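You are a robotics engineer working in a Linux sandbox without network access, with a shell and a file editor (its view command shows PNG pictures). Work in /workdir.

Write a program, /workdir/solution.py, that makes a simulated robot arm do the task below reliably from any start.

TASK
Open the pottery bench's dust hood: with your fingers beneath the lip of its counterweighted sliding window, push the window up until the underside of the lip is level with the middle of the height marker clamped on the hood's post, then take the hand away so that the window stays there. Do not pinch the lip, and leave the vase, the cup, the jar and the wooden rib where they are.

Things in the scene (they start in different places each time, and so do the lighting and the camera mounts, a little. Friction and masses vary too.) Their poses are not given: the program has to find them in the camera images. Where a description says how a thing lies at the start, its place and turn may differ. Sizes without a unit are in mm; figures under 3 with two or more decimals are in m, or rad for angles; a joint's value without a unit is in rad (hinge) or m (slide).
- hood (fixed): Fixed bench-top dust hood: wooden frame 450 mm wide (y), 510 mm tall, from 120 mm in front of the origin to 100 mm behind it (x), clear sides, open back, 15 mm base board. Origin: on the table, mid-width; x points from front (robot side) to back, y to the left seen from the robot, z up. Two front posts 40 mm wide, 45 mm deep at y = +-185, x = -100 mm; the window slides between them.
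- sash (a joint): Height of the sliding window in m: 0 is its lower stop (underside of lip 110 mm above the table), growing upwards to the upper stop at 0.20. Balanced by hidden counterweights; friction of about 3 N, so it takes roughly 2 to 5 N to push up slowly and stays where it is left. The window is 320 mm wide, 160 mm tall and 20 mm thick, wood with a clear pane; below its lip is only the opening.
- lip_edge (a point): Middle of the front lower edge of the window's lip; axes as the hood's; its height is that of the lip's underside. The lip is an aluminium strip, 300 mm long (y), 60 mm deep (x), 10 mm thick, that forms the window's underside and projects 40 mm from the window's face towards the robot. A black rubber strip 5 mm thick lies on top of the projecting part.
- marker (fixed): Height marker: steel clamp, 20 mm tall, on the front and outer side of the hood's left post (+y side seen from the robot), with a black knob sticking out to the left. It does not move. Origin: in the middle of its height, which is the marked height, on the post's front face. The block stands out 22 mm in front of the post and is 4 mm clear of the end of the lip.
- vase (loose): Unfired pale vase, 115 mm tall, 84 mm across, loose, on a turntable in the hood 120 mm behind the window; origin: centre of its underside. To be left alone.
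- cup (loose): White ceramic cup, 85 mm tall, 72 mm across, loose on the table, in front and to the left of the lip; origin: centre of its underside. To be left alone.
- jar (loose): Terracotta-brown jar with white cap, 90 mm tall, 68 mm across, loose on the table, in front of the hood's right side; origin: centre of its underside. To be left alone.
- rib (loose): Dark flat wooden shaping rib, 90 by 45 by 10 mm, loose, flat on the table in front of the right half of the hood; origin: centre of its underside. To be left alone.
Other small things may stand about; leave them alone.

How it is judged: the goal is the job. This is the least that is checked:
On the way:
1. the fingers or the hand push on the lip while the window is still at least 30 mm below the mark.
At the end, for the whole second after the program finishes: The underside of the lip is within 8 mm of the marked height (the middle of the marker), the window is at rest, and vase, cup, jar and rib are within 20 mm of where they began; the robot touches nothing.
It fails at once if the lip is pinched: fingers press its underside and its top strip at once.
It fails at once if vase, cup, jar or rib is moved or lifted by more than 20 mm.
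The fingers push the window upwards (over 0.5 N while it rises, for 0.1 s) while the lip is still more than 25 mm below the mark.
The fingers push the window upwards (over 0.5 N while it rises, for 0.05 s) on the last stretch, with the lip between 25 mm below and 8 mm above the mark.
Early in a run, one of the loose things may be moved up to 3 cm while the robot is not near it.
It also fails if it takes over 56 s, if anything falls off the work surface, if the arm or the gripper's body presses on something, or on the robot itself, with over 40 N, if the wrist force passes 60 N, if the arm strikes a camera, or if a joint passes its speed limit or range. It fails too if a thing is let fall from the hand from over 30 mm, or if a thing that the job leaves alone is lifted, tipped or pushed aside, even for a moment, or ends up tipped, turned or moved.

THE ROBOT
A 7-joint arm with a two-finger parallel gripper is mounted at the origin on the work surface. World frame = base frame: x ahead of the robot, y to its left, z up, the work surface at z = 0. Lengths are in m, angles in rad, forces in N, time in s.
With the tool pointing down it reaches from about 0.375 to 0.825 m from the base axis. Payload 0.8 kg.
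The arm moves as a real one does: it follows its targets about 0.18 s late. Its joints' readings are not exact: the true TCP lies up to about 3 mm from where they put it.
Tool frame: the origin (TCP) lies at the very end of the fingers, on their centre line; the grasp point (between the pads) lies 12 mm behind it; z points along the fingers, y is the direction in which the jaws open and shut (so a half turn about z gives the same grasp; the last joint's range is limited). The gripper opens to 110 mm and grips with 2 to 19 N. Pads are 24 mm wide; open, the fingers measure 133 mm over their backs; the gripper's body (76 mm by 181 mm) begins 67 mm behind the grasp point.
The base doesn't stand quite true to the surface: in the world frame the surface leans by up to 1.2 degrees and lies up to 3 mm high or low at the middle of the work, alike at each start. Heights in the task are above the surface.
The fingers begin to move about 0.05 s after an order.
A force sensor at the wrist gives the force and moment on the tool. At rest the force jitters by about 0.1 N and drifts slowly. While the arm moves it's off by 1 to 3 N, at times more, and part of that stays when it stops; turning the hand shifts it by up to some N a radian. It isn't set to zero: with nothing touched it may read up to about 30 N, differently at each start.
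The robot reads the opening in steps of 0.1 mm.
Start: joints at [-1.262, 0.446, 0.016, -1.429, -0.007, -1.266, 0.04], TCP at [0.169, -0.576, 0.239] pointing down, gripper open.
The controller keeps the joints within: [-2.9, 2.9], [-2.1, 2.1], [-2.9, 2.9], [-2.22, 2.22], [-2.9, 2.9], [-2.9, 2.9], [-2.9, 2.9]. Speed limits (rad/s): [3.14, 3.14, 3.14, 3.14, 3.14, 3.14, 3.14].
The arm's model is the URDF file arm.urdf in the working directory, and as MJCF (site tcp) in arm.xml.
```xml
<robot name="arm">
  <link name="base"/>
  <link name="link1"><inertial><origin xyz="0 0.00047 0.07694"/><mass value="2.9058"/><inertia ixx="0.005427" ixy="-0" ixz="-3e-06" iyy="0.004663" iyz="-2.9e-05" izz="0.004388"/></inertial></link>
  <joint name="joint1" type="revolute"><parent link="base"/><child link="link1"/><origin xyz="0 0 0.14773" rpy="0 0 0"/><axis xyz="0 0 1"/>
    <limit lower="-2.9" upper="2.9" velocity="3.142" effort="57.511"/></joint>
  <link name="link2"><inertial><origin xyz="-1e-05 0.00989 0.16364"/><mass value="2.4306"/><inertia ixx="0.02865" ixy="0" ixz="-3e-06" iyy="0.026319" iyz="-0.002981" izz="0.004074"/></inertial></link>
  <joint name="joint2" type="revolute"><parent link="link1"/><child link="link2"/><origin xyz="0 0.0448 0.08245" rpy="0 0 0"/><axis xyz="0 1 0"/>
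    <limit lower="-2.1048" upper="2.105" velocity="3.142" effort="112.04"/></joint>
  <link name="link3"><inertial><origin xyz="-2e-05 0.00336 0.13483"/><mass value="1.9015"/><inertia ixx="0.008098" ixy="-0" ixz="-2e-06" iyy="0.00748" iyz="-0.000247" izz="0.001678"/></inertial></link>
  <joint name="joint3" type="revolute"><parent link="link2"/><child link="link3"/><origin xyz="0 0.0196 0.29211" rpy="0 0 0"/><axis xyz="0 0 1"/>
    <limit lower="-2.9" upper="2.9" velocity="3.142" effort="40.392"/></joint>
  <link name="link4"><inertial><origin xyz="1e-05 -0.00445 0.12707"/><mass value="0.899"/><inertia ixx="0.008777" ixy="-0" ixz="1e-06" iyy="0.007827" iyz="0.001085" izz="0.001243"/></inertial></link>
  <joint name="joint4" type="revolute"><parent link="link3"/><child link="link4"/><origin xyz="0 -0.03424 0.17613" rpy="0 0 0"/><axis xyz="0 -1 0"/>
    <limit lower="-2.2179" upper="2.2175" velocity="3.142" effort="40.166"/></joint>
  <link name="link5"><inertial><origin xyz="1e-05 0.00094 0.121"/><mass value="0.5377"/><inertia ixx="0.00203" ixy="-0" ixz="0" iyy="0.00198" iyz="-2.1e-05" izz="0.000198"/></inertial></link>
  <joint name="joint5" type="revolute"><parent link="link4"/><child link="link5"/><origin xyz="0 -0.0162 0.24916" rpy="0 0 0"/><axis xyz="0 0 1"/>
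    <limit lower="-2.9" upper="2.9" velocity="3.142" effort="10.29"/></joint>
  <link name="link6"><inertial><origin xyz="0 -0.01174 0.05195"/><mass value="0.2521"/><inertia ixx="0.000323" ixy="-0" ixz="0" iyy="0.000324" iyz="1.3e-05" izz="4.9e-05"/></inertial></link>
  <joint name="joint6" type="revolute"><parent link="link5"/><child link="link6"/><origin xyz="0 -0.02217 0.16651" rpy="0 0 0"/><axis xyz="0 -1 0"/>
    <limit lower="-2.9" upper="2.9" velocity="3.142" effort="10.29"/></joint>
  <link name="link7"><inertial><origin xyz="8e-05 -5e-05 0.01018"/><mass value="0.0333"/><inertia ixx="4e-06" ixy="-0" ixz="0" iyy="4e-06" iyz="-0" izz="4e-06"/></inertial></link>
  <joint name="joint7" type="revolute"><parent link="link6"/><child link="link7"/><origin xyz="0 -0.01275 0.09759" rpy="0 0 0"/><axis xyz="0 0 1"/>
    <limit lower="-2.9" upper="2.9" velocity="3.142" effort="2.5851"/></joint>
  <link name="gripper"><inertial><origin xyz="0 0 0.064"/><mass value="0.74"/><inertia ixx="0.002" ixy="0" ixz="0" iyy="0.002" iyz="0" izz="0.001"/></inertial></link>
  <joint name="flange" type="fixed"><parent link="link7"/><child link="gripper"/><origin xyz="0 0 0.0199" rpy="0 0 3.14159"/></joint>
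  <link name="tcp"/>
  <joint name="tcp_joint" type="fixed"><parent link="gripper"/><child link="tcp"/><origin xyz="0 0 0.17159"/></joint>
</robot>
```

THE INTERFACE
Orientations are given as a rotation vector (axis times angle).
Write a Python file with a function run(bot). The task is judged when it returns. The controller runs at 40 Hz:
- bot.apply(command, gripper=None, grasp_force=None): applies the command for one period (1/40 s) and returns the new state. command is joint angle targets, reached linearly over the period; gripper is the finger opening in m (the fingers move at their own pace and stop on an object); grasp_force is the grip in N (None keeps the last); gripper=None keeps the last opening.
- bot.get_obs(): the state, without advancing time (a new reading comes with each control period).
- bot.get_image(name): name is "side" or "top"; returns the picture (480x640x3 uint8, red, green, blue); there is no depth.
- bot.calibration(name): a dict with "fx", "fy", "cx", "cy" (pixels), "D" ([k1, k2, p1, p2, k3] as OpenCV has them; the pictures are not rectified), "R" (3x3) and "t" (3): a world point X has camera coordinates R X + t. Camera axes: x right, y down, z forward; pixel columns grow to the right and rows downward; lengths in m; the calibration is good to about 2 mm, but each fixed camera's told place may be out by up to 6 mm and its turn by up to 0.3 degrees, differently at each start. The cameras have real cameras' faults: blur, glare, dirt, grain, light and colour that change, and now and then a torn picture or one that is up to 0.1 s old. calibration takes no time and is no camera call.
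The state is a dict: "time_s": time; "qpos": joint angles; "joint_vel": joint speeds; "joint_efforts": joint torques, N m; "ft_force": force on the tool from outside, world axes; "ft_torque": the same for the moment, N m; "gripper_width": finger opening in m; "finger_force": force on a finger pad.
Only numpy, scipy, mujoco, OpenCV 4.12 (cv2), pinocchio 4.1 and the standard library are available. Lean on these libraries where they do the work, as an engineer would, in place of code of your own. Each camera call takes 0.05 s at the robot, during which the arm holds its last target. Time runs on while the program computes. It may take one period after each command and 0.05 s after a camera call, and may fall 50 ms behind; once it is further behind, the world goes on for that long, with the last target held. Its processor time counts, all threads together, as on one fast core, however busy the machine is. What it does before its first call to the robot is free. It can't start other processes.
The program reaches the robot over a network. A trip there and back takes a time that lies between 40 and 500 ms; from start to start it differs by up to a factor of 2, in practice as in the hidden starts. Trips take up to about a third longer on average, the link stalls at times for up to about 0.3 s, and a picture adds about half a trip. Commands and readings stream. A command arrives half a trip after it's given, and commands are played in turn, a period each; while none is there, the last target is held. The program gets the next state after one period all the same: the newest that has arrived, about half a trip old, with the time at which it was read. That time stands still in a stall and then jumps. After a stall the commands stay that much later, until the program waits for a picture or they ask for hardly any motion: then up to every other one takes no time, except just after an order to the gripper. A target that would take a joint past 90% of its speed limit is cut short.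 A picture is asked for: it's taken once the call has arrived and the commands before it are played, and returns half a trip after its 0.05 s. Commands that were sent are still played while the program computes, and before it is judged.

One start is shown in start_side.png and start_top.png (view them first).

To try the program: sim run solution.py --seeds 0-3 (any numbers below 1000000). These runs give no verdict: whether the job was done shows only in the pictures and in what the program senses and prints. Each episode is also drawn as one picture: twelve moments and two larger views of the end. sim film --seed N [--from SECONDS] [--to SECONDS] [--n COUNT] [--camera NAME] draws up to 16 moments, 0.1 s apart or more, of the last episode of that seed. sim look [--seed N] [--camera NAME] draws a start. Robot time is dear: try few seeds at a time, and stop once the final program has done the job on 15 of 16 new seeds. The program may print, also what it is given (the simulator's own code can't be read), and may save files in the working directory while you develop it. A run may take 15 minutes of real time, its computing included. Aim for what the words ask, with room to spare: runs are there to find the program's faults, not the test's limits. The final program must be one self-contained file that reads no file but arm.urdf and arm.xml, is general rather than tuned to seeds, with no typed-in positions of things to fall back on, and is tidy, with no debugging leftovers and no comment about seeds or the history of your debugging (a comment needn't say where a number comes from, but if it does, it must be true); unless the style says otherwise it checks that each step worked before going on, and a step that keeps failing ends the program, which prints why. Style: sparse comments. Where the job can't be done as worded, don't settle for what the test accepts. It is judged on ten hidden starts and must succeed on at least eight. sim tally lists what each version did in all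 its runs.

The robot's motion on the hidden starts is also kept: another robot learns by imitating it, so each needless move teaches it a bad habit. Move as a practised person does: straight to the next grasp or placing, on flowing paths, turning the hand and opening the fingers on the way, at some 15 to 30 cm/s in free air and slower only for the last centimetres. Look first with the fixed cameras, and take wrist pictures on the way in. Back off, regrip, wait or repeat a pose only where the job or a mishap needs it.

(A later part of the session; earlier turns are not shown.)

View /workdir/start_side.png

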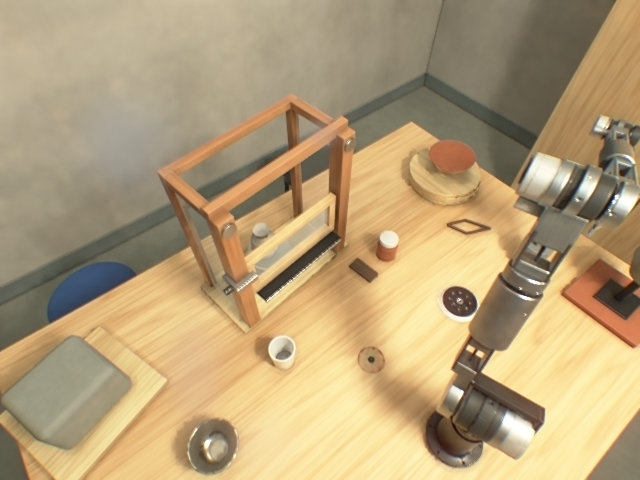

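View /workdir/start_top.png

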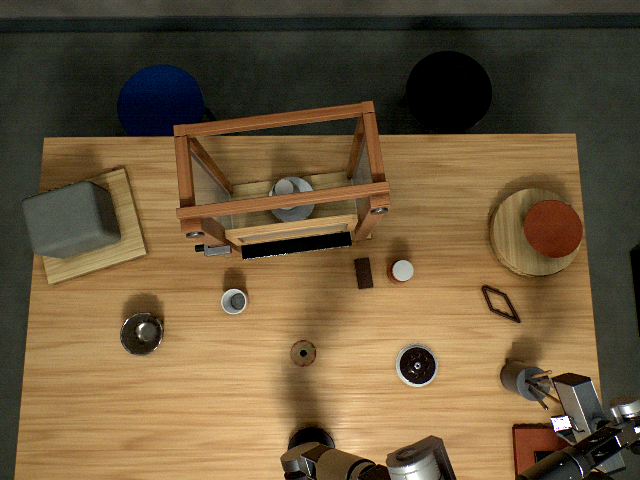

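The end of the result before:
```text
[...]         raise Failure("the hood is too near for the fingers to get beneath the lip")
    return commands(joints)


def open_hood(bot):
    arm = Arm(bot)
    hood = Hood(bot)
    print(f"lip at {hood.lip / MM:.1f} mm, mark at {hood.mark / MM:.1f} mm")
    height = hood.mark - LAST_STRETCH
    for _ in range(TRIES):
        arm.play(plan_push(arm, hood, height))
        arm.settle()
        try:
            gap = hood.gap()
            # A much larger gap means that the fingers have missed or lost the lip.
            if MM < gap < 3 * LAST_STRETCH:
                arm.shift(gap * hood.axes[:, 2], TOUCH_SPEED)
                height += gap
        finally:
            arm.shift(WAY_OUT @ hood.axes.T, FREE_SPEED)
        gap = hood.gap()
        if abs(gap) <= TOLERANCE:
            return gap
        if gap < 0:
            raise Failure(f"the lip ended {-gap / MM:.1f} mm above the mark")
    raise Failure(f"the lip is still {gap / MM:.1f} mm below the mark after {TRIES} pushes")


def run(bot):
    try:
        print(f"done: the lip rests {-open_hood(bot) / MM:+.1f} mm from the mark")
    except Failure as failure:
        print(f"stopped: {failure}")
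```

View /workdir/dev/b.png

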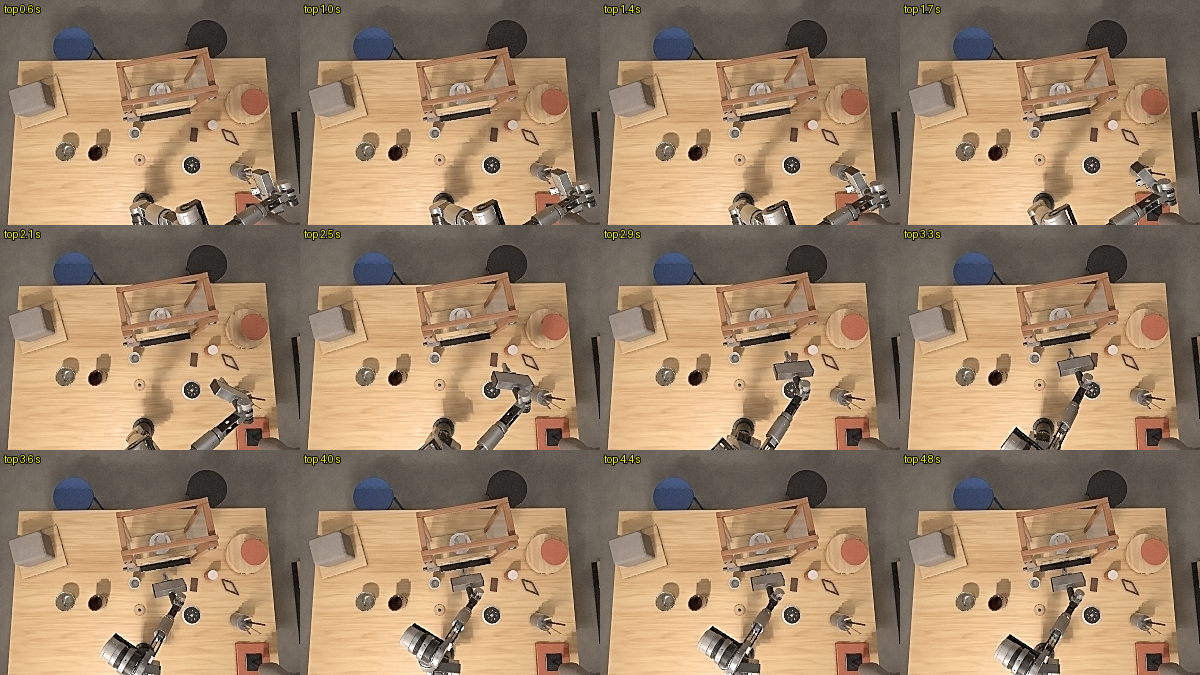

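```bash
cd /workdir; cat > dev/t4.py <<'E'
from an import *
for f in sorted(glob.glob('dev/log_*')):
    d,h,arm=load(f);F=np.array([o['ft_force'] for _,o in d['log']]);F-=F[0]
    T=np.array([p-R@SEAT for p,R in(arm.seat(o['qpos']) for _,o in d['log'])])
    print(f,'force in first 3 s',np.linalg.norm(F[:120],axis=1).max().round(1),'tcp',(T[[0,25,35,45,60,80,100]]*1e3).astype(int).tolist())
d,h,arm=load('dev/log_73423.pkl');a=cv2.imread('pics/film_20_139.png')[-450:];o=[]
for n,im in(('side',a[:,600:]),('top',a[:,:600])):
    c=d['cal'][n];v=View({**c,'fx':c['fx']*600/640,'fy':c['fy']*600/640,'cx':299.5,'cy':224.5,'D':np.zeros(5)});r=[]
    for z in(.18,.21,.24,.27):
        x=np.linspace(.35,.1,400);y=np.linspace(-.47,-.72,400)
        t=sample(im.copy(),v.project(grid(x,y,z).reshape(400,400,3))).astype('u1');t[::40,::4]=t[::4,::40]=(0,255,0);r.append(t)
    o.append(np.hstack(r))
cv2.imwrite('dev/b.png',np.vstack(o))
E
python3 dev/t4.py
```

View /workdir/dev/b.png

```text
dev/log_49607.pkl force in first 3 s 3.8 tcp [[168, -575, 237], [185, -559, 247], [201, -542, 254], [242, -499, 269], [313, -423, 275], [408, -321, 261], [491, -215, 230]]
dev/log_73423.pkl force in first 3 s 3.4 tcp [[168, -575, 237], [182, -548, 248], [205, -500, 263], [233, -446, 273], [281, -352, 275], [345, -231, 261], [407, -105, 236]]
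dev/log_8041.pkl force in first 3 s 3.2 tcp [[168, -575, 237], [177, -567, 243], [195, -548, 253], [234, -508, 268], [309, -428, 275], [403, -327, 257], [478, -220, 218]]
dev/log_96515.pkl force in first 3 s 3.2 tcp [[168, -575, 237], [180, -551, 247], [198, -514, 258], [229, -452, 270], [274, -363, 276], [340, -236, 264], [402, -113, 243]]
```

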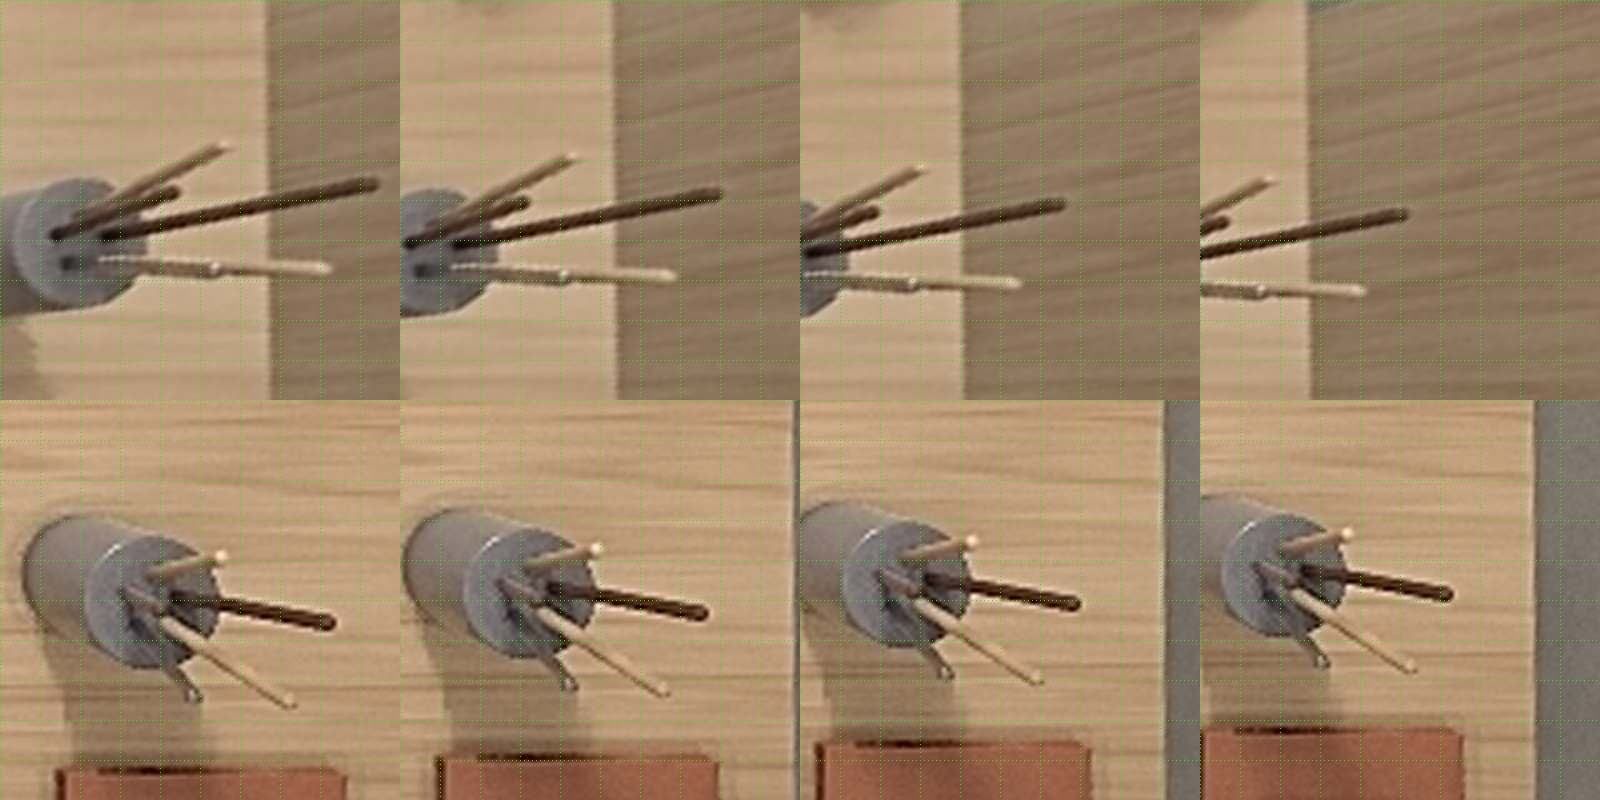

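```bash
cd /workdir; sim run solution.py --seeds 2000-2007 | grep -v drawn
```

```text
seed 2000: ran (9.35 s, 0.13 s of it while the program computed)
  peaks (forces smoothed over 0.04 s; joint_speed as a share of its limit): {'wrist_N': 7.94, 'joint_speed': 0.18}
  printed:
    lip at 123.8 mm, mark at 276.8 mm
    done: the lip rests +1.3 mm from the mark
seed 2001: ran (9.37 s, 0.15 s of it while the program computed)
  peaks (forces smoothed over 0.04 s; joint_speed as a share of its limit): {'wrist_N': 7.53, 'joint_speed': 0.29}
  printed:
    lip at 118.7 mm, mark at 280.1 mm
    done: the lip rests +0.8 mm from the mark
seed 2002: ran (9.62 s, 0.15 s of it while the program computed)
  peaks (forces smoothed over 0.04 s; joint_speed as a share of its limit): {'wrist_N': 5.6, 'joint_speed': 0.3}
  printed:
    lip at 137.1 mm, mark at 226.4 mm
    done: the lip rests +1.0 mm from the mark
seed 2003: ran (8.97 s, 0.13 s of it while the program computed)
  peaks (forces smoothed over 0.04 s; joint_speed as a share of its limit): {'wrist_N': 7.52, 'joint_speed': 0.27}
  printed:
    lip at 117.4 mm, mark at 218.6 mm
    done: the lip rests +1.5 mm from the mark
seed 2004: ran (9.34 s, 0.17 s of it while the program computed)
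  peaks (forces smoothed over 0.04 s; joint_speed as a share of its limit): {'wrist_N': 7.06, 'joint_speed': 0.26}
  printed:
    lip at 113.1 mm, mark at 248.1 mm
    done: the lip rests +1.9 mm from the mark
seed 2005: ran (9.94 s, 0.18 s of it while the program computed)
  peaks (forces smoothed over 0.04 s; joint_speed as a share of its limit): {'wrist_N': 6.69, 'joint_speed': 0.25}
  printed:
    lip at 107.6 mm, mark at 240.4 mm
    done: the lip rests +0.6 mm from the mark
seed 2006: ran (9.15 s, 0.16 s of it while the program computed)
  peaks (forces smoothed over 0.04 s; joint_speed as a share of its limit): {'wrist_N': 4.47, 'joint_speed': 0.24}
  printed:
    lip at 137.1 mm, mark at 207.8 mm
    done: the lip rests +0.8 mm from the mark
seed 2007: ran (9.28 s, 0.15 s of it while the program computed)
  peaks (forces smoothed over 0.04 s; joint_speed as a share of its limit): {'wrist_N': 16.87, 'joint_speed': 0.22}
  printed:
    lip at 154.5 mm, mark at 257.7 mm
    done: the lip rests +0.6 mm from the mark
8 run
```

```bash
cd /workdir; mkdir -p dev/old; mv dev/log_* dev/old; sim run dev/logged.py --seeds 2007 | tail -5; python3 dev/an.py 4 dev/log_* | head -24; cat > dev/t5.py <<'E'
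from an import *
d,h,arm=load(glob.glob('dev/log_*')[0]);o=[]
for n,i,_,a in d['im']:
    if n=='side':
        y=np.arange(260,-180,-1)*MM;z=np.arange(460,20,-.6)*MM
        o.append(sample(a,h.view.project(grid(POST_FACE,y,z).reshape(len(y),len(z),3))).transpose(1,0,2)[...,::-1])
cv2.imwrite('dev/b.png',np.hstack(o));hs=np.arange(115,165,2)*MM;print(np.c_[hs*1e3,10*lip_likeness(h.view,d['im'][0][3].astype('f4')/255,hs)].T)
E
python3 dev/t5.py
```

View /workdir/dev/b.png

```text
    lip at 154.5 mm, mark at 257.7 mm
    done: the lip rests +0.5 mm from the mark
    dev/log_14306.pkl [('side', 0.16), ('top', 0.35), ('side', 5.72), ('side', 7.97)]
seed 2007 drawn, picture: /workdir/pics/film_29_2007.png
1 run
dev/log_14306.pkl
0 lip 154.5 [0.  0.6] mark 257.7 [-0.6  0.2] seat [-569.3 -531.6  267.6] cmd [-569.2 -531.5  267.7]
199 lip 226.0 [ 0. -2.] mark 258.1 [-0.8  0. ] seat [-157.8   -0.3  235. ] cmd [-151.5   -0.   242.7]
282 lip 258.4 [ 0.  -0.8] mark 258.1 [-0.8 -0.2] seat [-205.8    0.1  254.9] cmd [-206.5   -0.   254.7]
130 3.82 [-157.5   -0.   135.8] [-194.5   -3.   154.2] [0. 0. 0.] 0.584
134 3.91 [-151.1    0.   139.7] [-186.7   -2.5  141.8] [ 0.6  0.  -1.4] 0.525
138 4.02 [-149.9   -0.   145.2] [-174.6   -1.9  136.5] [-0.  -0.  -0.2] 0.439
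142 4.12 [-150.1   -0.   150.3] [-164.5   -0.7  136.6] [ 1.1  0.4 -0.3] 0.353
146 4.21 [-150.1   -0.   155.2] [-158.2   -0.1  139.3] [0.9 0.4 0.5] 0.277
150 4.29 [-150.2   -0.   160.2] [-156.4   -0.1  140.5] [-10.2   0.8  -3.5] 0.223
154 4.42 [-150.3   -0.   165.4] [-156.4   -0.1  143.8] [-11.7   0.   -3.3] 0.157
158 4.52 [-150.4   -0.   171.9] [-156.4   -0.1  148.3] [-12.6  -1.6  -3.6] 0.106
162 4.61 [-150.5   -0.   180.2] [-156.5   -0.   152.6] [-13.1  -3.4  -2.9] 0.105
166 4.69 [-150.7   -0.   190.8] [-156.6   -0.1  156.8] [-13.3  -2.2  -3.9] 0.115
170 4.82 [-150.9    0.   204.5] [-156.7   -0.2  164.2] [-13.7   0.1  -3.8] 0.147
174 4.92 [-151.1   -0.   219.3] [-156.8   -0.2  172. ] [-13.7  -0.6  -3.7] 0.186
178 5.01 [-151.3   -0.   231.5] [-157.    -0.2  181.1] [-13.4  -0.5  -4.1] 0.232
182 5.11 [-151.4   -0.   239.3] [-157.1   -0.2  193.5] [-13.5  -0.2  -4.4] 0.276
186 5.22 [-151.5   -0.   242.6] [-157.3   -0.3  208.5] [-15.6  -0.3  -5.2] 0.270
190 5.31 [-151.5   -0.   242.7] [-157.5   -0.3  219.8] [-16.3  -0.5  -4. ] 0.214
194 5.41 [-151.5   -0.   242.7] [-157.7   -0.3  228.7] [-14.8   0.1  -3.4] 0.133
198 5.52 [-151.5   -0.   242.7] [-157.8   -0.3  233.5] [-12.7   0.   -2.8] 0.048
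202 5.82 [-151.5    0.   244.7] [-157.8   -0.3  235.1] [-10.9  -0.1  -3.4] 0.001
206 5.92 [-151.5   -0.   249.3] [-157.8   -0.3  235.1] [-10.9  -0.2  -3.5] 0.004
[[115.  117.  119.  121.  123.  125.  127.  129.  131.  133.  135.  137.  139.  141.  143.  145.  147.  149.  151.  153.  155.  157.  159.  161.  163. ]
 [  2.3   3.    3.9   4.9   5.9   6.7   7.3   7.8   8.    7.9   7.7   7.5   7.4   7.4   7.7   8.1   8.5   8.8   8.8   8.3   7.3   5.9   4.3   2.8   1.2]]
```

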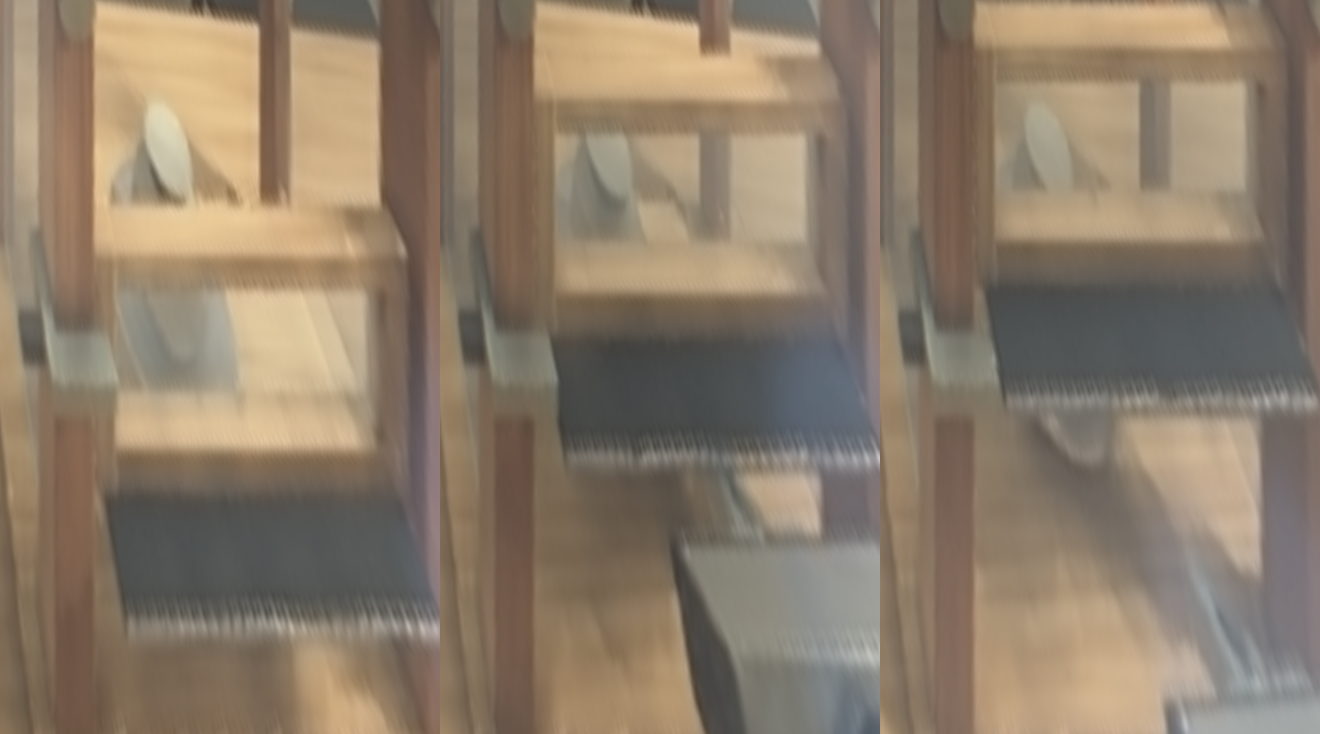

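```bash
cd /workdir; export OPENBLAS_NUM_THREADS=1; for s in $(seq 160 219); do for c in side top; do f=$(sim look --seed $s --camera $c | sed 's/picture: //'); mv "$f" dev/look/${s}_$c.png || break 2; done; done; python3 dev/reg.py >/dev/null; python3 dev/off2.py >/dev/null
cat > dev/margin.py <<'E'
from an import *
A=pickle.load(open('dev/all.pkl','rb'));C=pickle.load(open('dev/fits.pkl','rb'))
S=[(k,C[k][1][0],A[k]['side'][0]) for k in sorted(A)]
print('low share',[(k,round(float(c[2]),2)) for k,c in C.items() if c[2]<.58])
for f in glob.glob('dev/log_*')+glob.glob('dev/old/log_*'):
    d,h,_=load(f);S+=[(f[-9:-4]+f':{i}',h.view,a) for n,i,_,a in d['im'] if n=='side']
hs=np.arange(95,325)*MM;rng=np.random.default_rng(0)
for lk,mf in((lip_likeness,lip_misfits),(marker_likeness,marker_misfits)):
    R=[]
    for k,v,a in S:
        a=a.astype('f4')/255;h,db=find_height(v,a,lk,mf);s=lk(v,a,hs);far=abs(hs-hs[s.argmax()])>.015
        b=(a*.6+[.27,.3,.35]+rng.normal(size=a.shape)*.02).astype('f4');h2,db2=find_height(v,b,lk,mf)
        R.append((round(float(1-s[far].max()/s.max()),2),k,round(h*1e3),round(float(db*1e3),1),round(float(h2-h)*1e3,1),round(float(db2*1e3),1)))
    R.sort(key=lambda r:r[0]);print(lk.__name__,len(R),'median margin',R[len(R)//2][0],R[:7]);print('  odd',[r for r in R if r[3]>3.5 or abs(r[4])>3 or r[5]>4.5])
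    print('  range',np.percentile([r[2] for r in R if isinstance(r[1],int)],[0,2,50,98,100]))
E
python3 dev/margin.py; PYTHONPATH=dev python3 - <<'E'
from ed import *
between('def lip_likeness','def marker_likeness','''def lip_likeness(view, image, heights):
    """An evenly black strip below the two faces of the window's lower rail."""
    def colours(x, z):
        return np.log(patch_colours(view, image, heights, x, np.arange(80, 131, 4), z))

    rear, front = colours([-114, -117, -120, -123], 15), colours([-136, -139, -142, -145], 15)
    step = (colours(-110, [19, 22]) - colours([-112.5, -114.5], 15)) @ LUMA
    crease = (colours([-107, -104], 39) - colours(-110, [30, 34])) @ LUMA
    in_front = (colours([-152, -155], 0) - front) @ LUMA
    woodiness = (colours(-110, [22, 28, 34]) - rear) @ [1, 0, -1]
    return step + crease + in_front + woodiness - np.linalg.norm(rear - front, axis=1)


''')
save()
E
echo NEW; python3 dev/margin.py
```

```text
low share [(136, 0.57), (142, 0.51), (143, 0.53), (208, 0.55), (213, 0.57)]
lip_likeness 143 median margin 0.44 [(0.01, '14306:199', 226, 0.0, 23.7, 0.0), (0.01, '14306:282', 258, 0.0, 24.1, 0.3), (0.02, 123, 134, 0.3, 23.1, 0.3), (0.03, 219, 132, 3.3, 24.7, 4.2), (0.04, 204, 139, 2.1, 142.5, 0.6), (0.09, 207, 273, 0.0, -119.7, 1.5), (0.1, '14306:0', 155, 0.0, -0.2, 0.0)]
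  odd [(0.01, '14306:199', 226, 0.0, 23.7, 0.0), (0.01, '14306:282', 258, 0.0, 24.1, 0.3), (0.02, 123, 134, 0.3, 23.1, 0.3), (0.03, 219, 132, 3.3, 24.7, 4.2), (0.04, 204, 139, 2.1, 142.5, 0.6), (0.09, 207, 273, 0.0, -119.7, 1.5), (0.12, 124, 121, 0.3, 23.9, 3.0), (0.12, 178, 113, 1.2, 23.1, 3.3), (0.13, 187, 125, 1.0, 22.9, 0.3), (0.21, '49607:200', 203, 0.9, 23.5, 5.3), (0.49, 108, 126, 3.7, -2.8, 0.7), (0.49, 112, 119, 3.7, -2.2, 1.0), (0.51, 104, 136, 3.6, -2.4, 1.2)]
  range [ 92.  108.1 122.  143.1 273. ]
marker_likeness 143 median margin 0.95 [(0.25, 219, 210, 0.3, -0.6, 0.0), (0.31, 107, 235, 0.0, -0.1, 0.0), (0.41, 168, 209, 1.0, -0.6, 0.3), (0.44, 129, 275, 0.3, -0.2, 0.3), (0.45, 206, 266, 0.3, 0.4, 0.7), (0.46, '_8041:273', 227, 1.8, 1.0, 0.3), (0.51, 190, 248, 0.3, 0.3, 0.0)]
  odd [(0.97, 139, 259, 2.7, 0.7, 5.0), (0.97, '73423:226', 260, 2.7, 0.7, 4.7), (1.01, 213, 266, 2.7, 1.7, 5.0), (1.04, 108, 240, 3.3, 0.7, 5.0), (1.05, 205, 236, 1.7, 1.2, 4.7)]
  range [200.  204.5 244.  278.  293. ]
NEW
low share [(136, 0.57), (142, 0.51), (143, 0.53), (208, 0.55), (213, 0.57)]
lip_likeness 143 median margin 0.66 [(0.38, 135, 135, 2.3, -0.7, 0.3), (0.4, 133, 125, 0.7, -0.7, 0.0), (0.42, '14306:0', 130, 0.0, -0.3, 0.3), (0.43, 124, 122, 1.0, -0.5, 0.0), (0.43, 158, 110, 0.0, -0.7, 0.3), (0.45, '49607:0', 121, 2.7, -1.0, 0.6), (0.46, 181, 120, 0.0, -0.2, 0.3)]
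  odd [(0.67, 108, 126, 4.0, -3.1, 0.3), (0.74, 104, 136, 3.6, -2.4, 1.2), (0.85, 112, 120, 3.6, -2.6, 0.0)]
  range [ 92.  108.1 122.  139.  153. ]
marker_likeness 143 median margin 0.95 [(0.25, 219, 210, 0.3, -0.6, 0.0), (0.31, 107, 235, 0.0, -0.1, 0.0), (0.41, 168, 209, 1.0, -0.6, 0.3), (0.44, 129, 275, 0.3, -0.2, 0.3), (0.45, 206, 266, 0.3, 0.4, 0.7), (0.46, '_8041:273', 227, 1.8, 1.0, 0.3), (0.51, 190, 248, 0.3, 0.3, 0.0)]
  odd [(0.97, 139, 259, 2.7, 0.7, 5.0), (0.97, '73423:226', 260, 2.7, 0.7, 4.7), (1.01, 213, 266, 2.7, 1.7, 5.0), (1.04, 108, 240, 3.3, 0.7, 5.0), (1.05, 205, 236, 1.7, 1.2, 4.7)]
  range [200.  204.5 244.  278.  293. ]
```

```bash
cd /workdir; sim run solution.py --seeds 113,148,207,2007 | grep -v -e drawn -e printed
```

```text
seed 113: ran (8.84 s, 0.15 s of it while the program computed)
  peaks (forces smoothed over 0.04 s; joint_speed as a share of its limit): {'wrist_N': 4.42, 'joint_speed': 0.29}
    lip at 106.4 mm, mark at 240.1 mm
    done: the lip rests -1.6 mm from the mark
seed 148: ran (9.13 s, 0.17 s of it while the program computed)
  peaks (forces smoothed over 0.04 s; joint_speed as a share of its limit): {'wrist_N': 6.15, 'joint_speed': 0.25}
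    lip at 127.6 mm, mark at 267.2 mm
    done: the lip rests +1.5 mm from the mark
seed 207: ran (9.52 s, 0.17 s of it while the program computed)
  peaks (forces smoothed over 0.04 s; joint_speed as a share of its limit): {'wrist_N': 7.21, 'joint_speed': 0.27}
    lip at 130.8 mm, mark at 266.4 mm
    done: the lip rests +2.2 mm from the mark
seed 2007: ran (9.15 s, 0.17 s of it while the program computed)
  peaks (forces smoothed over 0.04 s; joint_speed as a share of its limit): {'wrist_N': 6.87, 'joint_speed': 0.25}
    lip at 130.0 mm, mark at 257.7 mm
    done: the lip rests +1.1 mm from the mark
4 run
```

```bash
cd /workdir; sim run solution.py --seeds 3000-3007 | grep -v -e drawn -e printed
```

```text
seed 3000: ran (9.29 s, 0.16 s of it while the program computed)
  peaks (forces smoothed over 0.04 s; joint_speed as a share of its limit): {'wrist_N': 6.48, 'joint_speed': 0.27}
    lip at 132.7 mm, mark at 247.8 mm
    done: the lip rests +1.3 mm from the mark
seed 3001: ran (9.31 s, 0.15 s of it while the program computed)
  peaks (forces smoothed over 0.04 s; joint_speed as a share of its limit): {'wrist_N': 7.9, 'joint_speed': 0.18}
    lip at 121.0 mm, mark at 240.3 mm
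    done: the lip rests +0.7 mm from the mark
seed 3002: ran (9.95 s, 0.21 s of it while the program computed)
  peaks (forces smoothed over 0.04 s; joint_speed as a share of its limit): {'wrist_N': 8.19, 'joint_speed': 0.3}
    lip at 120.6 mm, mark at 258.4 mm
    done: the lip rests +2.0 mm from the mark
seed 3003: ran (9.76 s, 0.18 s of it while the program computed)
  peaks (forces smoothed over 0.04 s; joint_speed as a share of its limit): {'wrist_N': 7.89, 'joint_speed': 0.32}
    lip at 122.7 mm, mark at 247.4 mm
    done: the lip rests -0.1 mm from the mark
seed 3004: ran (9.87 s, 0.17 s of it while the program computed)
  peaks (forces smoothed over 0.04 s; joint_speed as a share of its limit): {'wrist_N': 7.52, 'joint_speed': 0.24}
    lip at 113.7 mm, mark at 268.5 mm
    done: the lip rests +2.0 mm from the mark
seed 3005: ran (9.66 s, 0.19 s of it while the program computed)
  peaks (forces smoothed over 0.04 s; joint_speed as a share of its limit): {'wrist_N': 7.22, 'joint_speed': 0.26}
    lip at 136.6 mm, mark at 264.5 mm
    done: the lip rests +2.7 mm from the mark
seed 3006: ran (9.79 s, 0.16 s of it while the program computed)
  peaks (forces smoothed over 0.04 s; joint_speed as a share of its limit): {'wrist_N': 8.41, 'joint_speed': 0.24}
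    lip at 110.1 mm, mark at 245.5 mm
    done: the lip rests +1.9 mm from the mark
seed 3007: ran (9.82 s, 0.14 s of it while the program computed)
  peaks (forces smoothed over 0.04 s; joint_speed as a share of its limit): {'wrist_N': 6.78, 'joint_speed': 0.23}
    lip at 136.8 mm, mark at 236.6 mm
    done: the lip rests +1.8 mm from the mark
8 run
```

```bash
cd /workdir; sim run solution.py --seeds 3008-3015 | grep -v -e drawn -e printed; OPENBLAS_NUM_THREADS=1 python3 dev/chk.py pics/film_*_30??.png; python3 -c "
import cv2,glob,numpy as np
o=[]
for f in sorted(glob.glob('pics/film_*_30??.png')):
    a=cv2.imread(f);s,e=a[:225,:300],a[450:675,900:1200];t=np.hstack([e,(cv2.absdiff(s,e)*3.).clip(0,255).astype('u1')]);cv2.putText(t,f[-8:-4],(310,40),0,.6,(0,255,0));o.append(t)
o+=[o[0]*0]*2
cv2.imwrite('dev/b.png',np.vstack([np.hstack(o[i:i+3]) for i in range(0,18,3)]))"; sim tally solution.py
```

View /workdir/dev/b.png

```text
seed 3008: ran (9.42 s, 0.16 s of it while the program computed)
  peaks (forces smoothed over 0.04 s; joint_speed as a share of its limit): {'wrist_N': 7.41, 'joint_speed': 0.23}
    lip at 133.8 mm, mark at 242.6 mm
    done: the lip rests +1.6 mm from the mark
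seed 3009: ran (8.82 s, 0.12 s of it while the program computed)
  peaks (forces smoothed over 0.04 s; joint_speed as a share of its limit): {'wrist_N': 7.04, 'joint_speed': 0.21}
    lip at 112.3 mm, mark at 215.8 mm
    done: the lip rests +1.2 mm from the mark
seed 3010: ran (9.02 s, 0.17 s of it while the program computed)
  peaks (forces smoothed over 0.04 s; joint_speed as a share of its limit): {'wrist_N': 6.19, 'joint_speed': 0.37}
    lip at 136.2 mm, mark at 217.9 mm
    done: the lip rests -1.3 mm from the mark
seed 3011: ran (8.87 s, 0.13 s of it while the program computed)
  peaks (forces smoothed over 0.04 s; joint_speed as a share of its limit): {'wrist_N': 6.09, 'joint_speed': 0.17}
    lip at 138.0 mm, mark at 210.8 mm
    done: the lip rests -3.2 mm from the mark
seed 3012: ran (9.04 s, 0.16 s of it while the program computed)
  peaks (forces smoothed over 0.04 s; joint_speed as a share of its limit): {'wrist_N': 7.42, 'joint_speed': 0.27}
    lip at 129.0 mm, mark at 229.6 mm
    done: the lip rests +1.3 mm from the mark
seed 3013: ran (8.97 s, 0.17 s of it while the program computed)
  peaks (forces smoothed over 0.04 s; joint_speed as a share of its limit): {'wrist_N': 6.69, 'joint_speed': 0.34}
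    lip at 120.8 mm, mark at 228.8 mm
    done: the lip rests +0.5 mm from the mark
seed 3014: ran (8.97 s, 0.17 s of it while the program computed)
  peaks (forces smoothed over 0.04 s; joint_speed as a share of its limit): {'wrist_N': 7.38, 'joint_speed': 0.26}
    lip at 129.1 mm, mark at 273.0 mm
    done: the lip rests +0.1 mm from the mark
seed 3015: ran (9.21 s, 0.15 s of it while the program computed)
  peaks (forces smoothed over 0.04 s; joint_speed as a share of its limit): {'wrist_N': 6.86, 'joint_speed': 0.32}
    lip at 107.3 mm, mark at 208.4 mm
    done: the lip rests +1.0 mm from the mark
8 run
pics/film_41_3000.png 0.55 mark 306 same cues -11.7  lip front vs block -6.7 [-0.4  4.8] [ 1. -6.]
pics/film_41_3001.png 0.69 mark 237 same cues +1.4  lip front vs block +1.4 [ 0.2 -0.2] [ 0.2 -0.2]
pics/film_41_3002.png 0.75 mark 256 same cues +2.8  lip front vs block +6.0 [-0.4  1. ] [0.6 0. ]
pics/film_41_3003.png 0.74 mark 244 same cues +1.0  lip front vs block -0.8 [ 0.4 -2.4] [0.2 0. ]
pics/film_41_3004.png 0.61 mark 290 same cues -1.3  lip front vs block +4.3 [ 0.2 -6. ] [ 0.4 -0.4]
pics/film_41_3005.png 0.55 mark 211 same cues +2.8  lip front vs block +3.4 [ 0.8 -1.6] [-0.2  0.8]
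pics/film_41_3006.png 0.82 mark 244 same cues +2.0  lip front vs block -0.0 [ 0.4 -1.2] [ 0.6 -0.2]
pics/film_41_3007.png 0.79 mark 236 same cues +1.5  lip front vs block +3.9 [0.  0.2] [ 0.2 -0.2]
pics/film_49_3008.png 0.86 mark 240 same cues +1.9  lip front vs block +2.9 [ 0.8 -0.4] [-0.6  0. ]
pics/film_49_3009.png 0.80 mark 213 same cues +1.1  lip front vs block +1.7 [ 1.  -1.2] [-0.2 -0.2]
pics/film_49_3010.png 0.76 mark 216 same cues -1.1  lip front vs block +3.5 [-0.4  0.4] [ 0.  -0.2]
pics/film_49_3011.png 0.74 mark 209 same cues -3.9  lip front vs block +2.1 [ 1.2 -2. ] [ 0.  -0.4]
pics/film_49_3012.png 0.82 mark 229 same cues +0.9  lip front vs block +3.1 [-0.2  0.8] [0.2 0. ]
pics/film_49_3013.png 0.85 mark 227 same cues +0.5  lip front vs block -1.7 [ 0.4 -1.8] [ 0.6 -0.2]
pics/film_49_3014.png 0.74 mark 272 same cues -0.4  lip front vs block +5.6 [0.2 0. ] [ 0. -1.]
pics/film_49_3015.png 0.80 mark 208 same cues +1.4  lip front vs block +6.2 [ 0.2 -0.4] [0.2 0. ]
[-0.1  2.2] [3.4 3.2]
version 1, dev/cap.py: 8 runs, on seeds 0-7; peak wrist force 0 N, highest fall 0 mm, largest shift of a thing to be left alone 0 mm
version 2, dev/hand.py: 1 runs, on seeds 1; peak wrist force 1 N, highest fall 0 mm, largest shift of a thing to be left alone 0 mm
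version 3, dev/logged.py: 3 runs, on seeds 1-3; peak wrist force 10 N, highest fall 0 mm, largest shift of a thing to be left alone 0 mm
version 4, dev/logged.py: 3 runs, on seeds 1,5,7; peak wrist force 10 N, highest fall 0 mm, largest shift of a thing to be left alone 0 mm
version 5, dev/short.py: 1 runs, on seeds 4; peak wrist force 9 N, highest fall 0 mm, largest shift of a thing to be left alone 0 mm
version 6, dev/logged.py: 5 runs, on seeds 103,139,141-142,2007; peak wrist force 17 N, highest fall 0 mm, largest shift of a thing to be left alone 0 mm
version 7, solution.py: 8 runs, on seeds 2000-2007; peak wrist force 17 N, highest fall 0 mm, largest shift of a thing to be left alone 0 mm
version 8, solution.py as it stands: 20 runs, on seeds 113,148,207,2007,3000-3015; peak wrist force 8 N, highest fall 0 mm, largest shift of a thing to be left alone 0 mm
```

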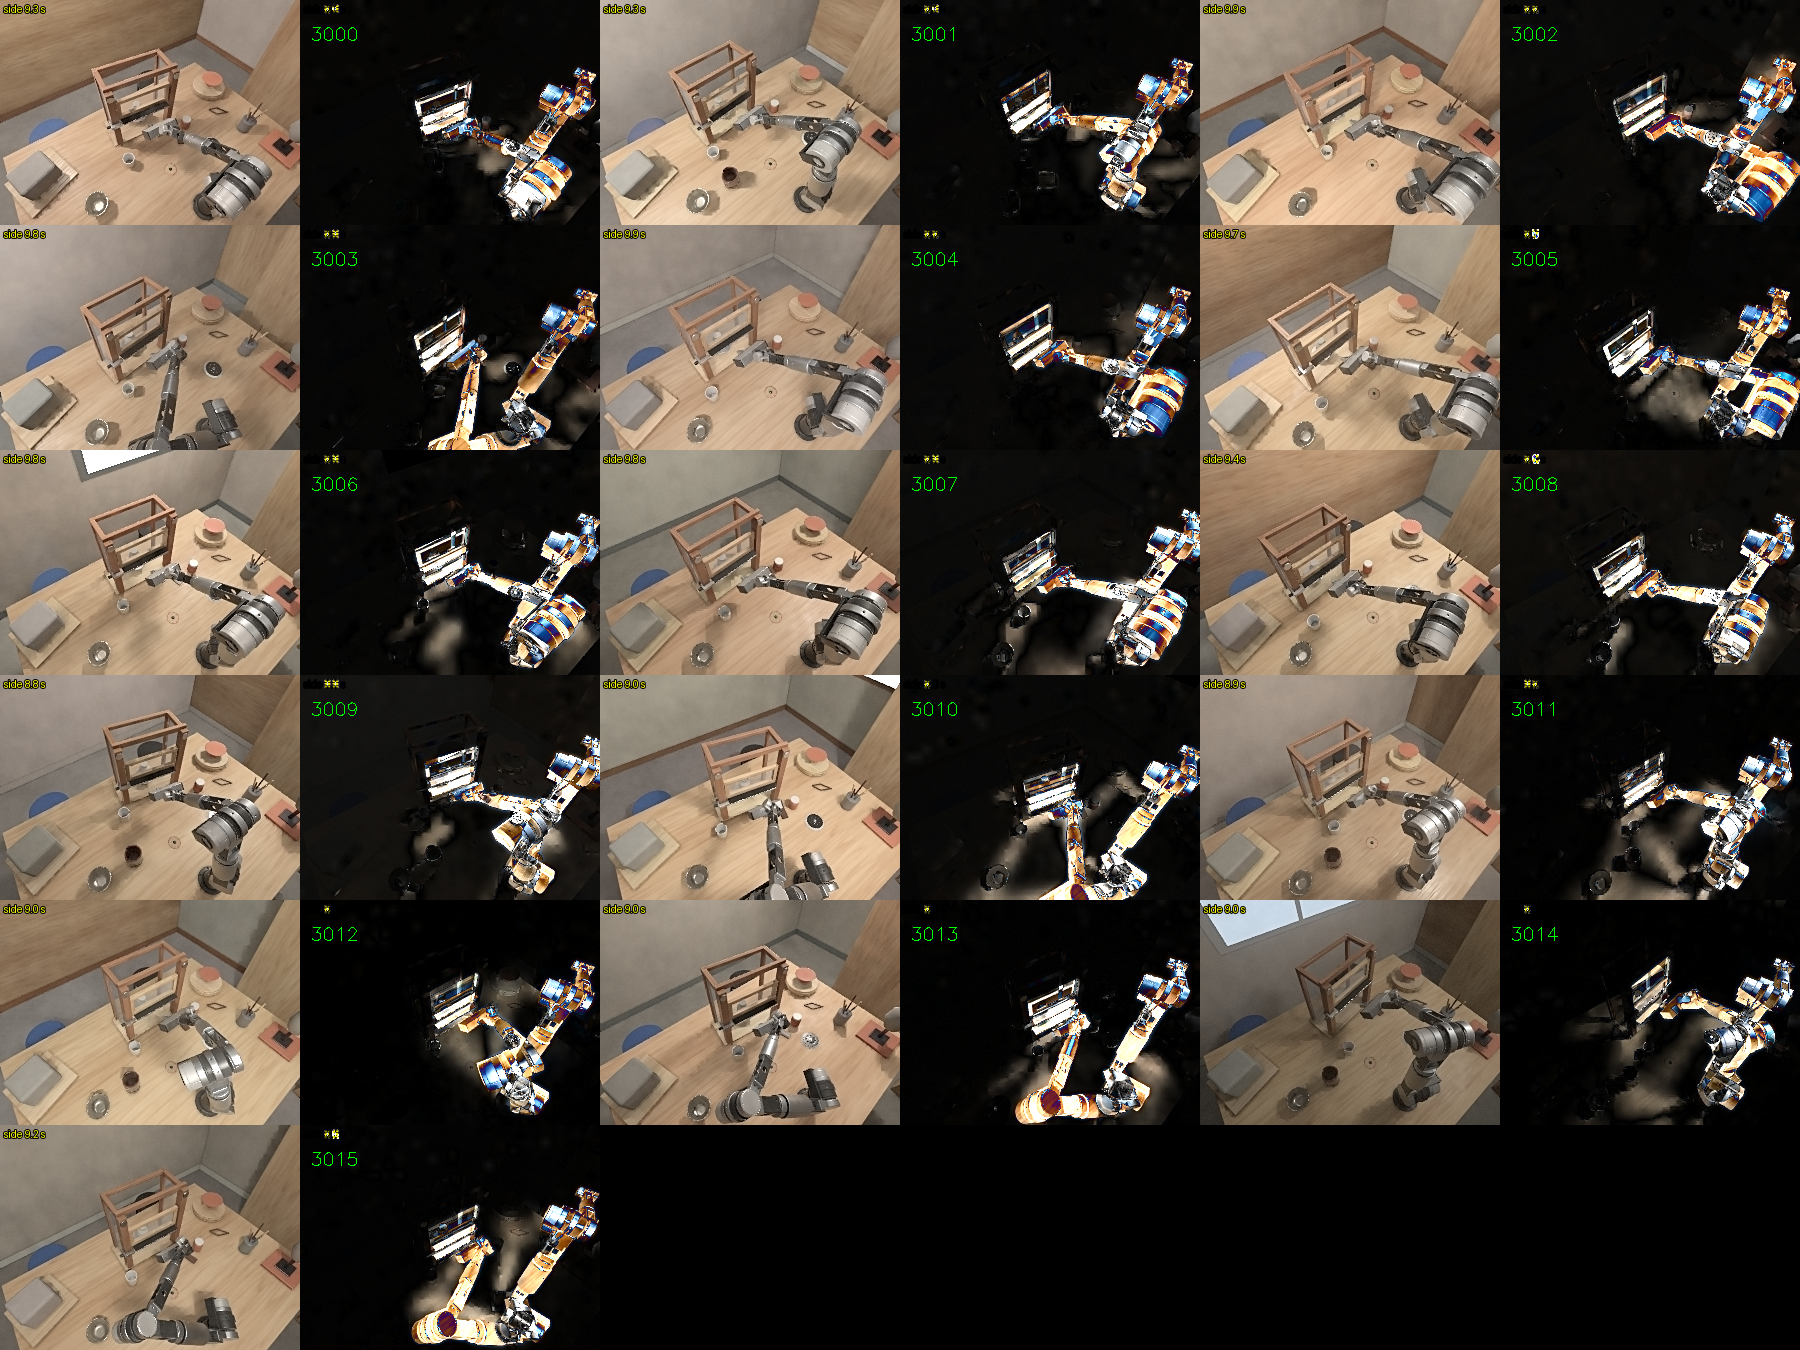

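```bash
cd /workdir; python3 - <<'E'
s=open('dev/chk.py').read()
s=s.replace("for C in CALS:","for C in CALS*6:").replace("        F.append(fit","        for c in cal:c['t']=c['t']+np.random.normal(size=3)*.012\n        F.append(fit")
open('dev/chk2.py','w').write(s)
E
OPENBLAS_NUM_THREADS=1 python3 dev/chk2.py pics/film_*_300[045].png; python3 -m pyflakes solution.py 2>/dev/null; grep -n -i -e seed -e environ -e pickle -e 'open(' solution.py; wc -l solution.py
```

View /workdir/dev/a.png

```text
pics/film_41_3000.png 0.71 mark 249 same cues +0.7  lip front vs block -2.5 [ 0.6 -1.2] [3. 0.]
pics/film_41_3004.png 0.74 mark 266 same cues +2.5  lip front vs block +6.3 [-0.4  3.2] [0.4 0. ]
pics/film_41_3005.png 0.81 mark 263 same cues +3.1  lip front vs block +3.7 [ 0.6 -1.4] [-0.4  0.6]
[2.1 2.5] [1.  3.7]
486 solution.py
```

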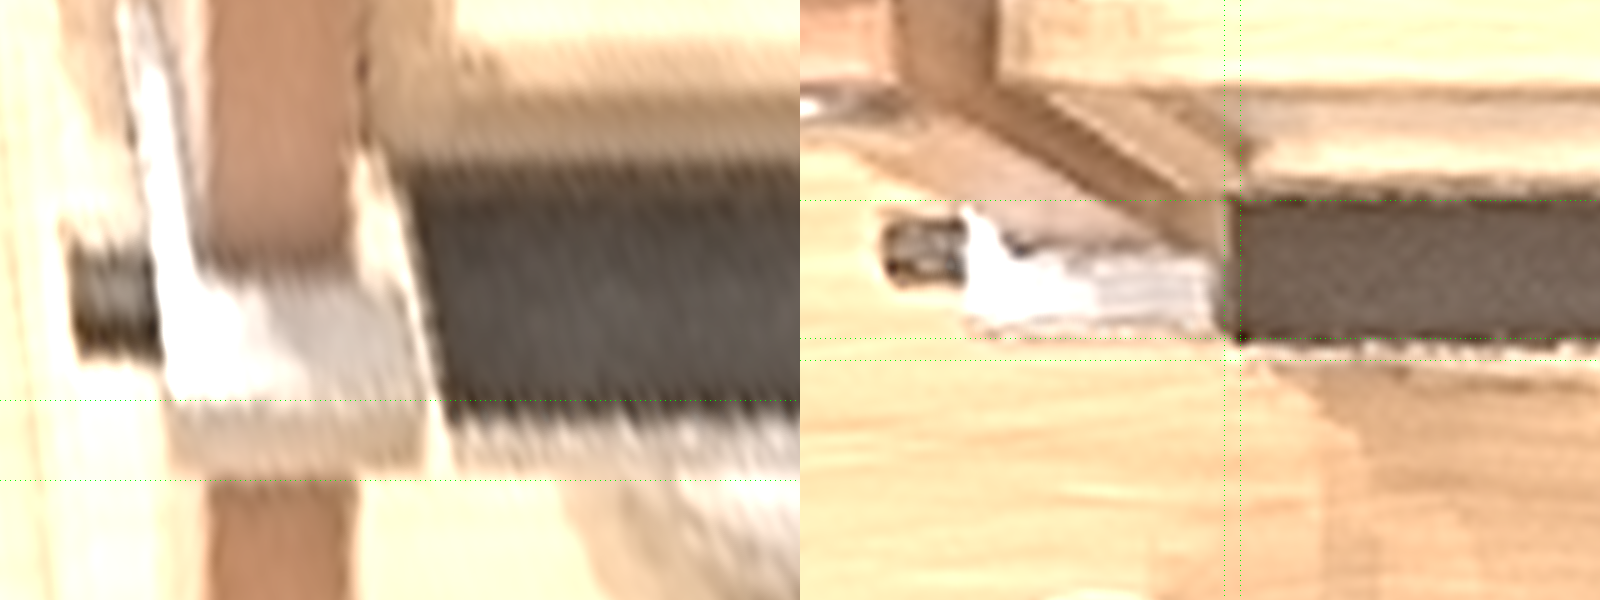

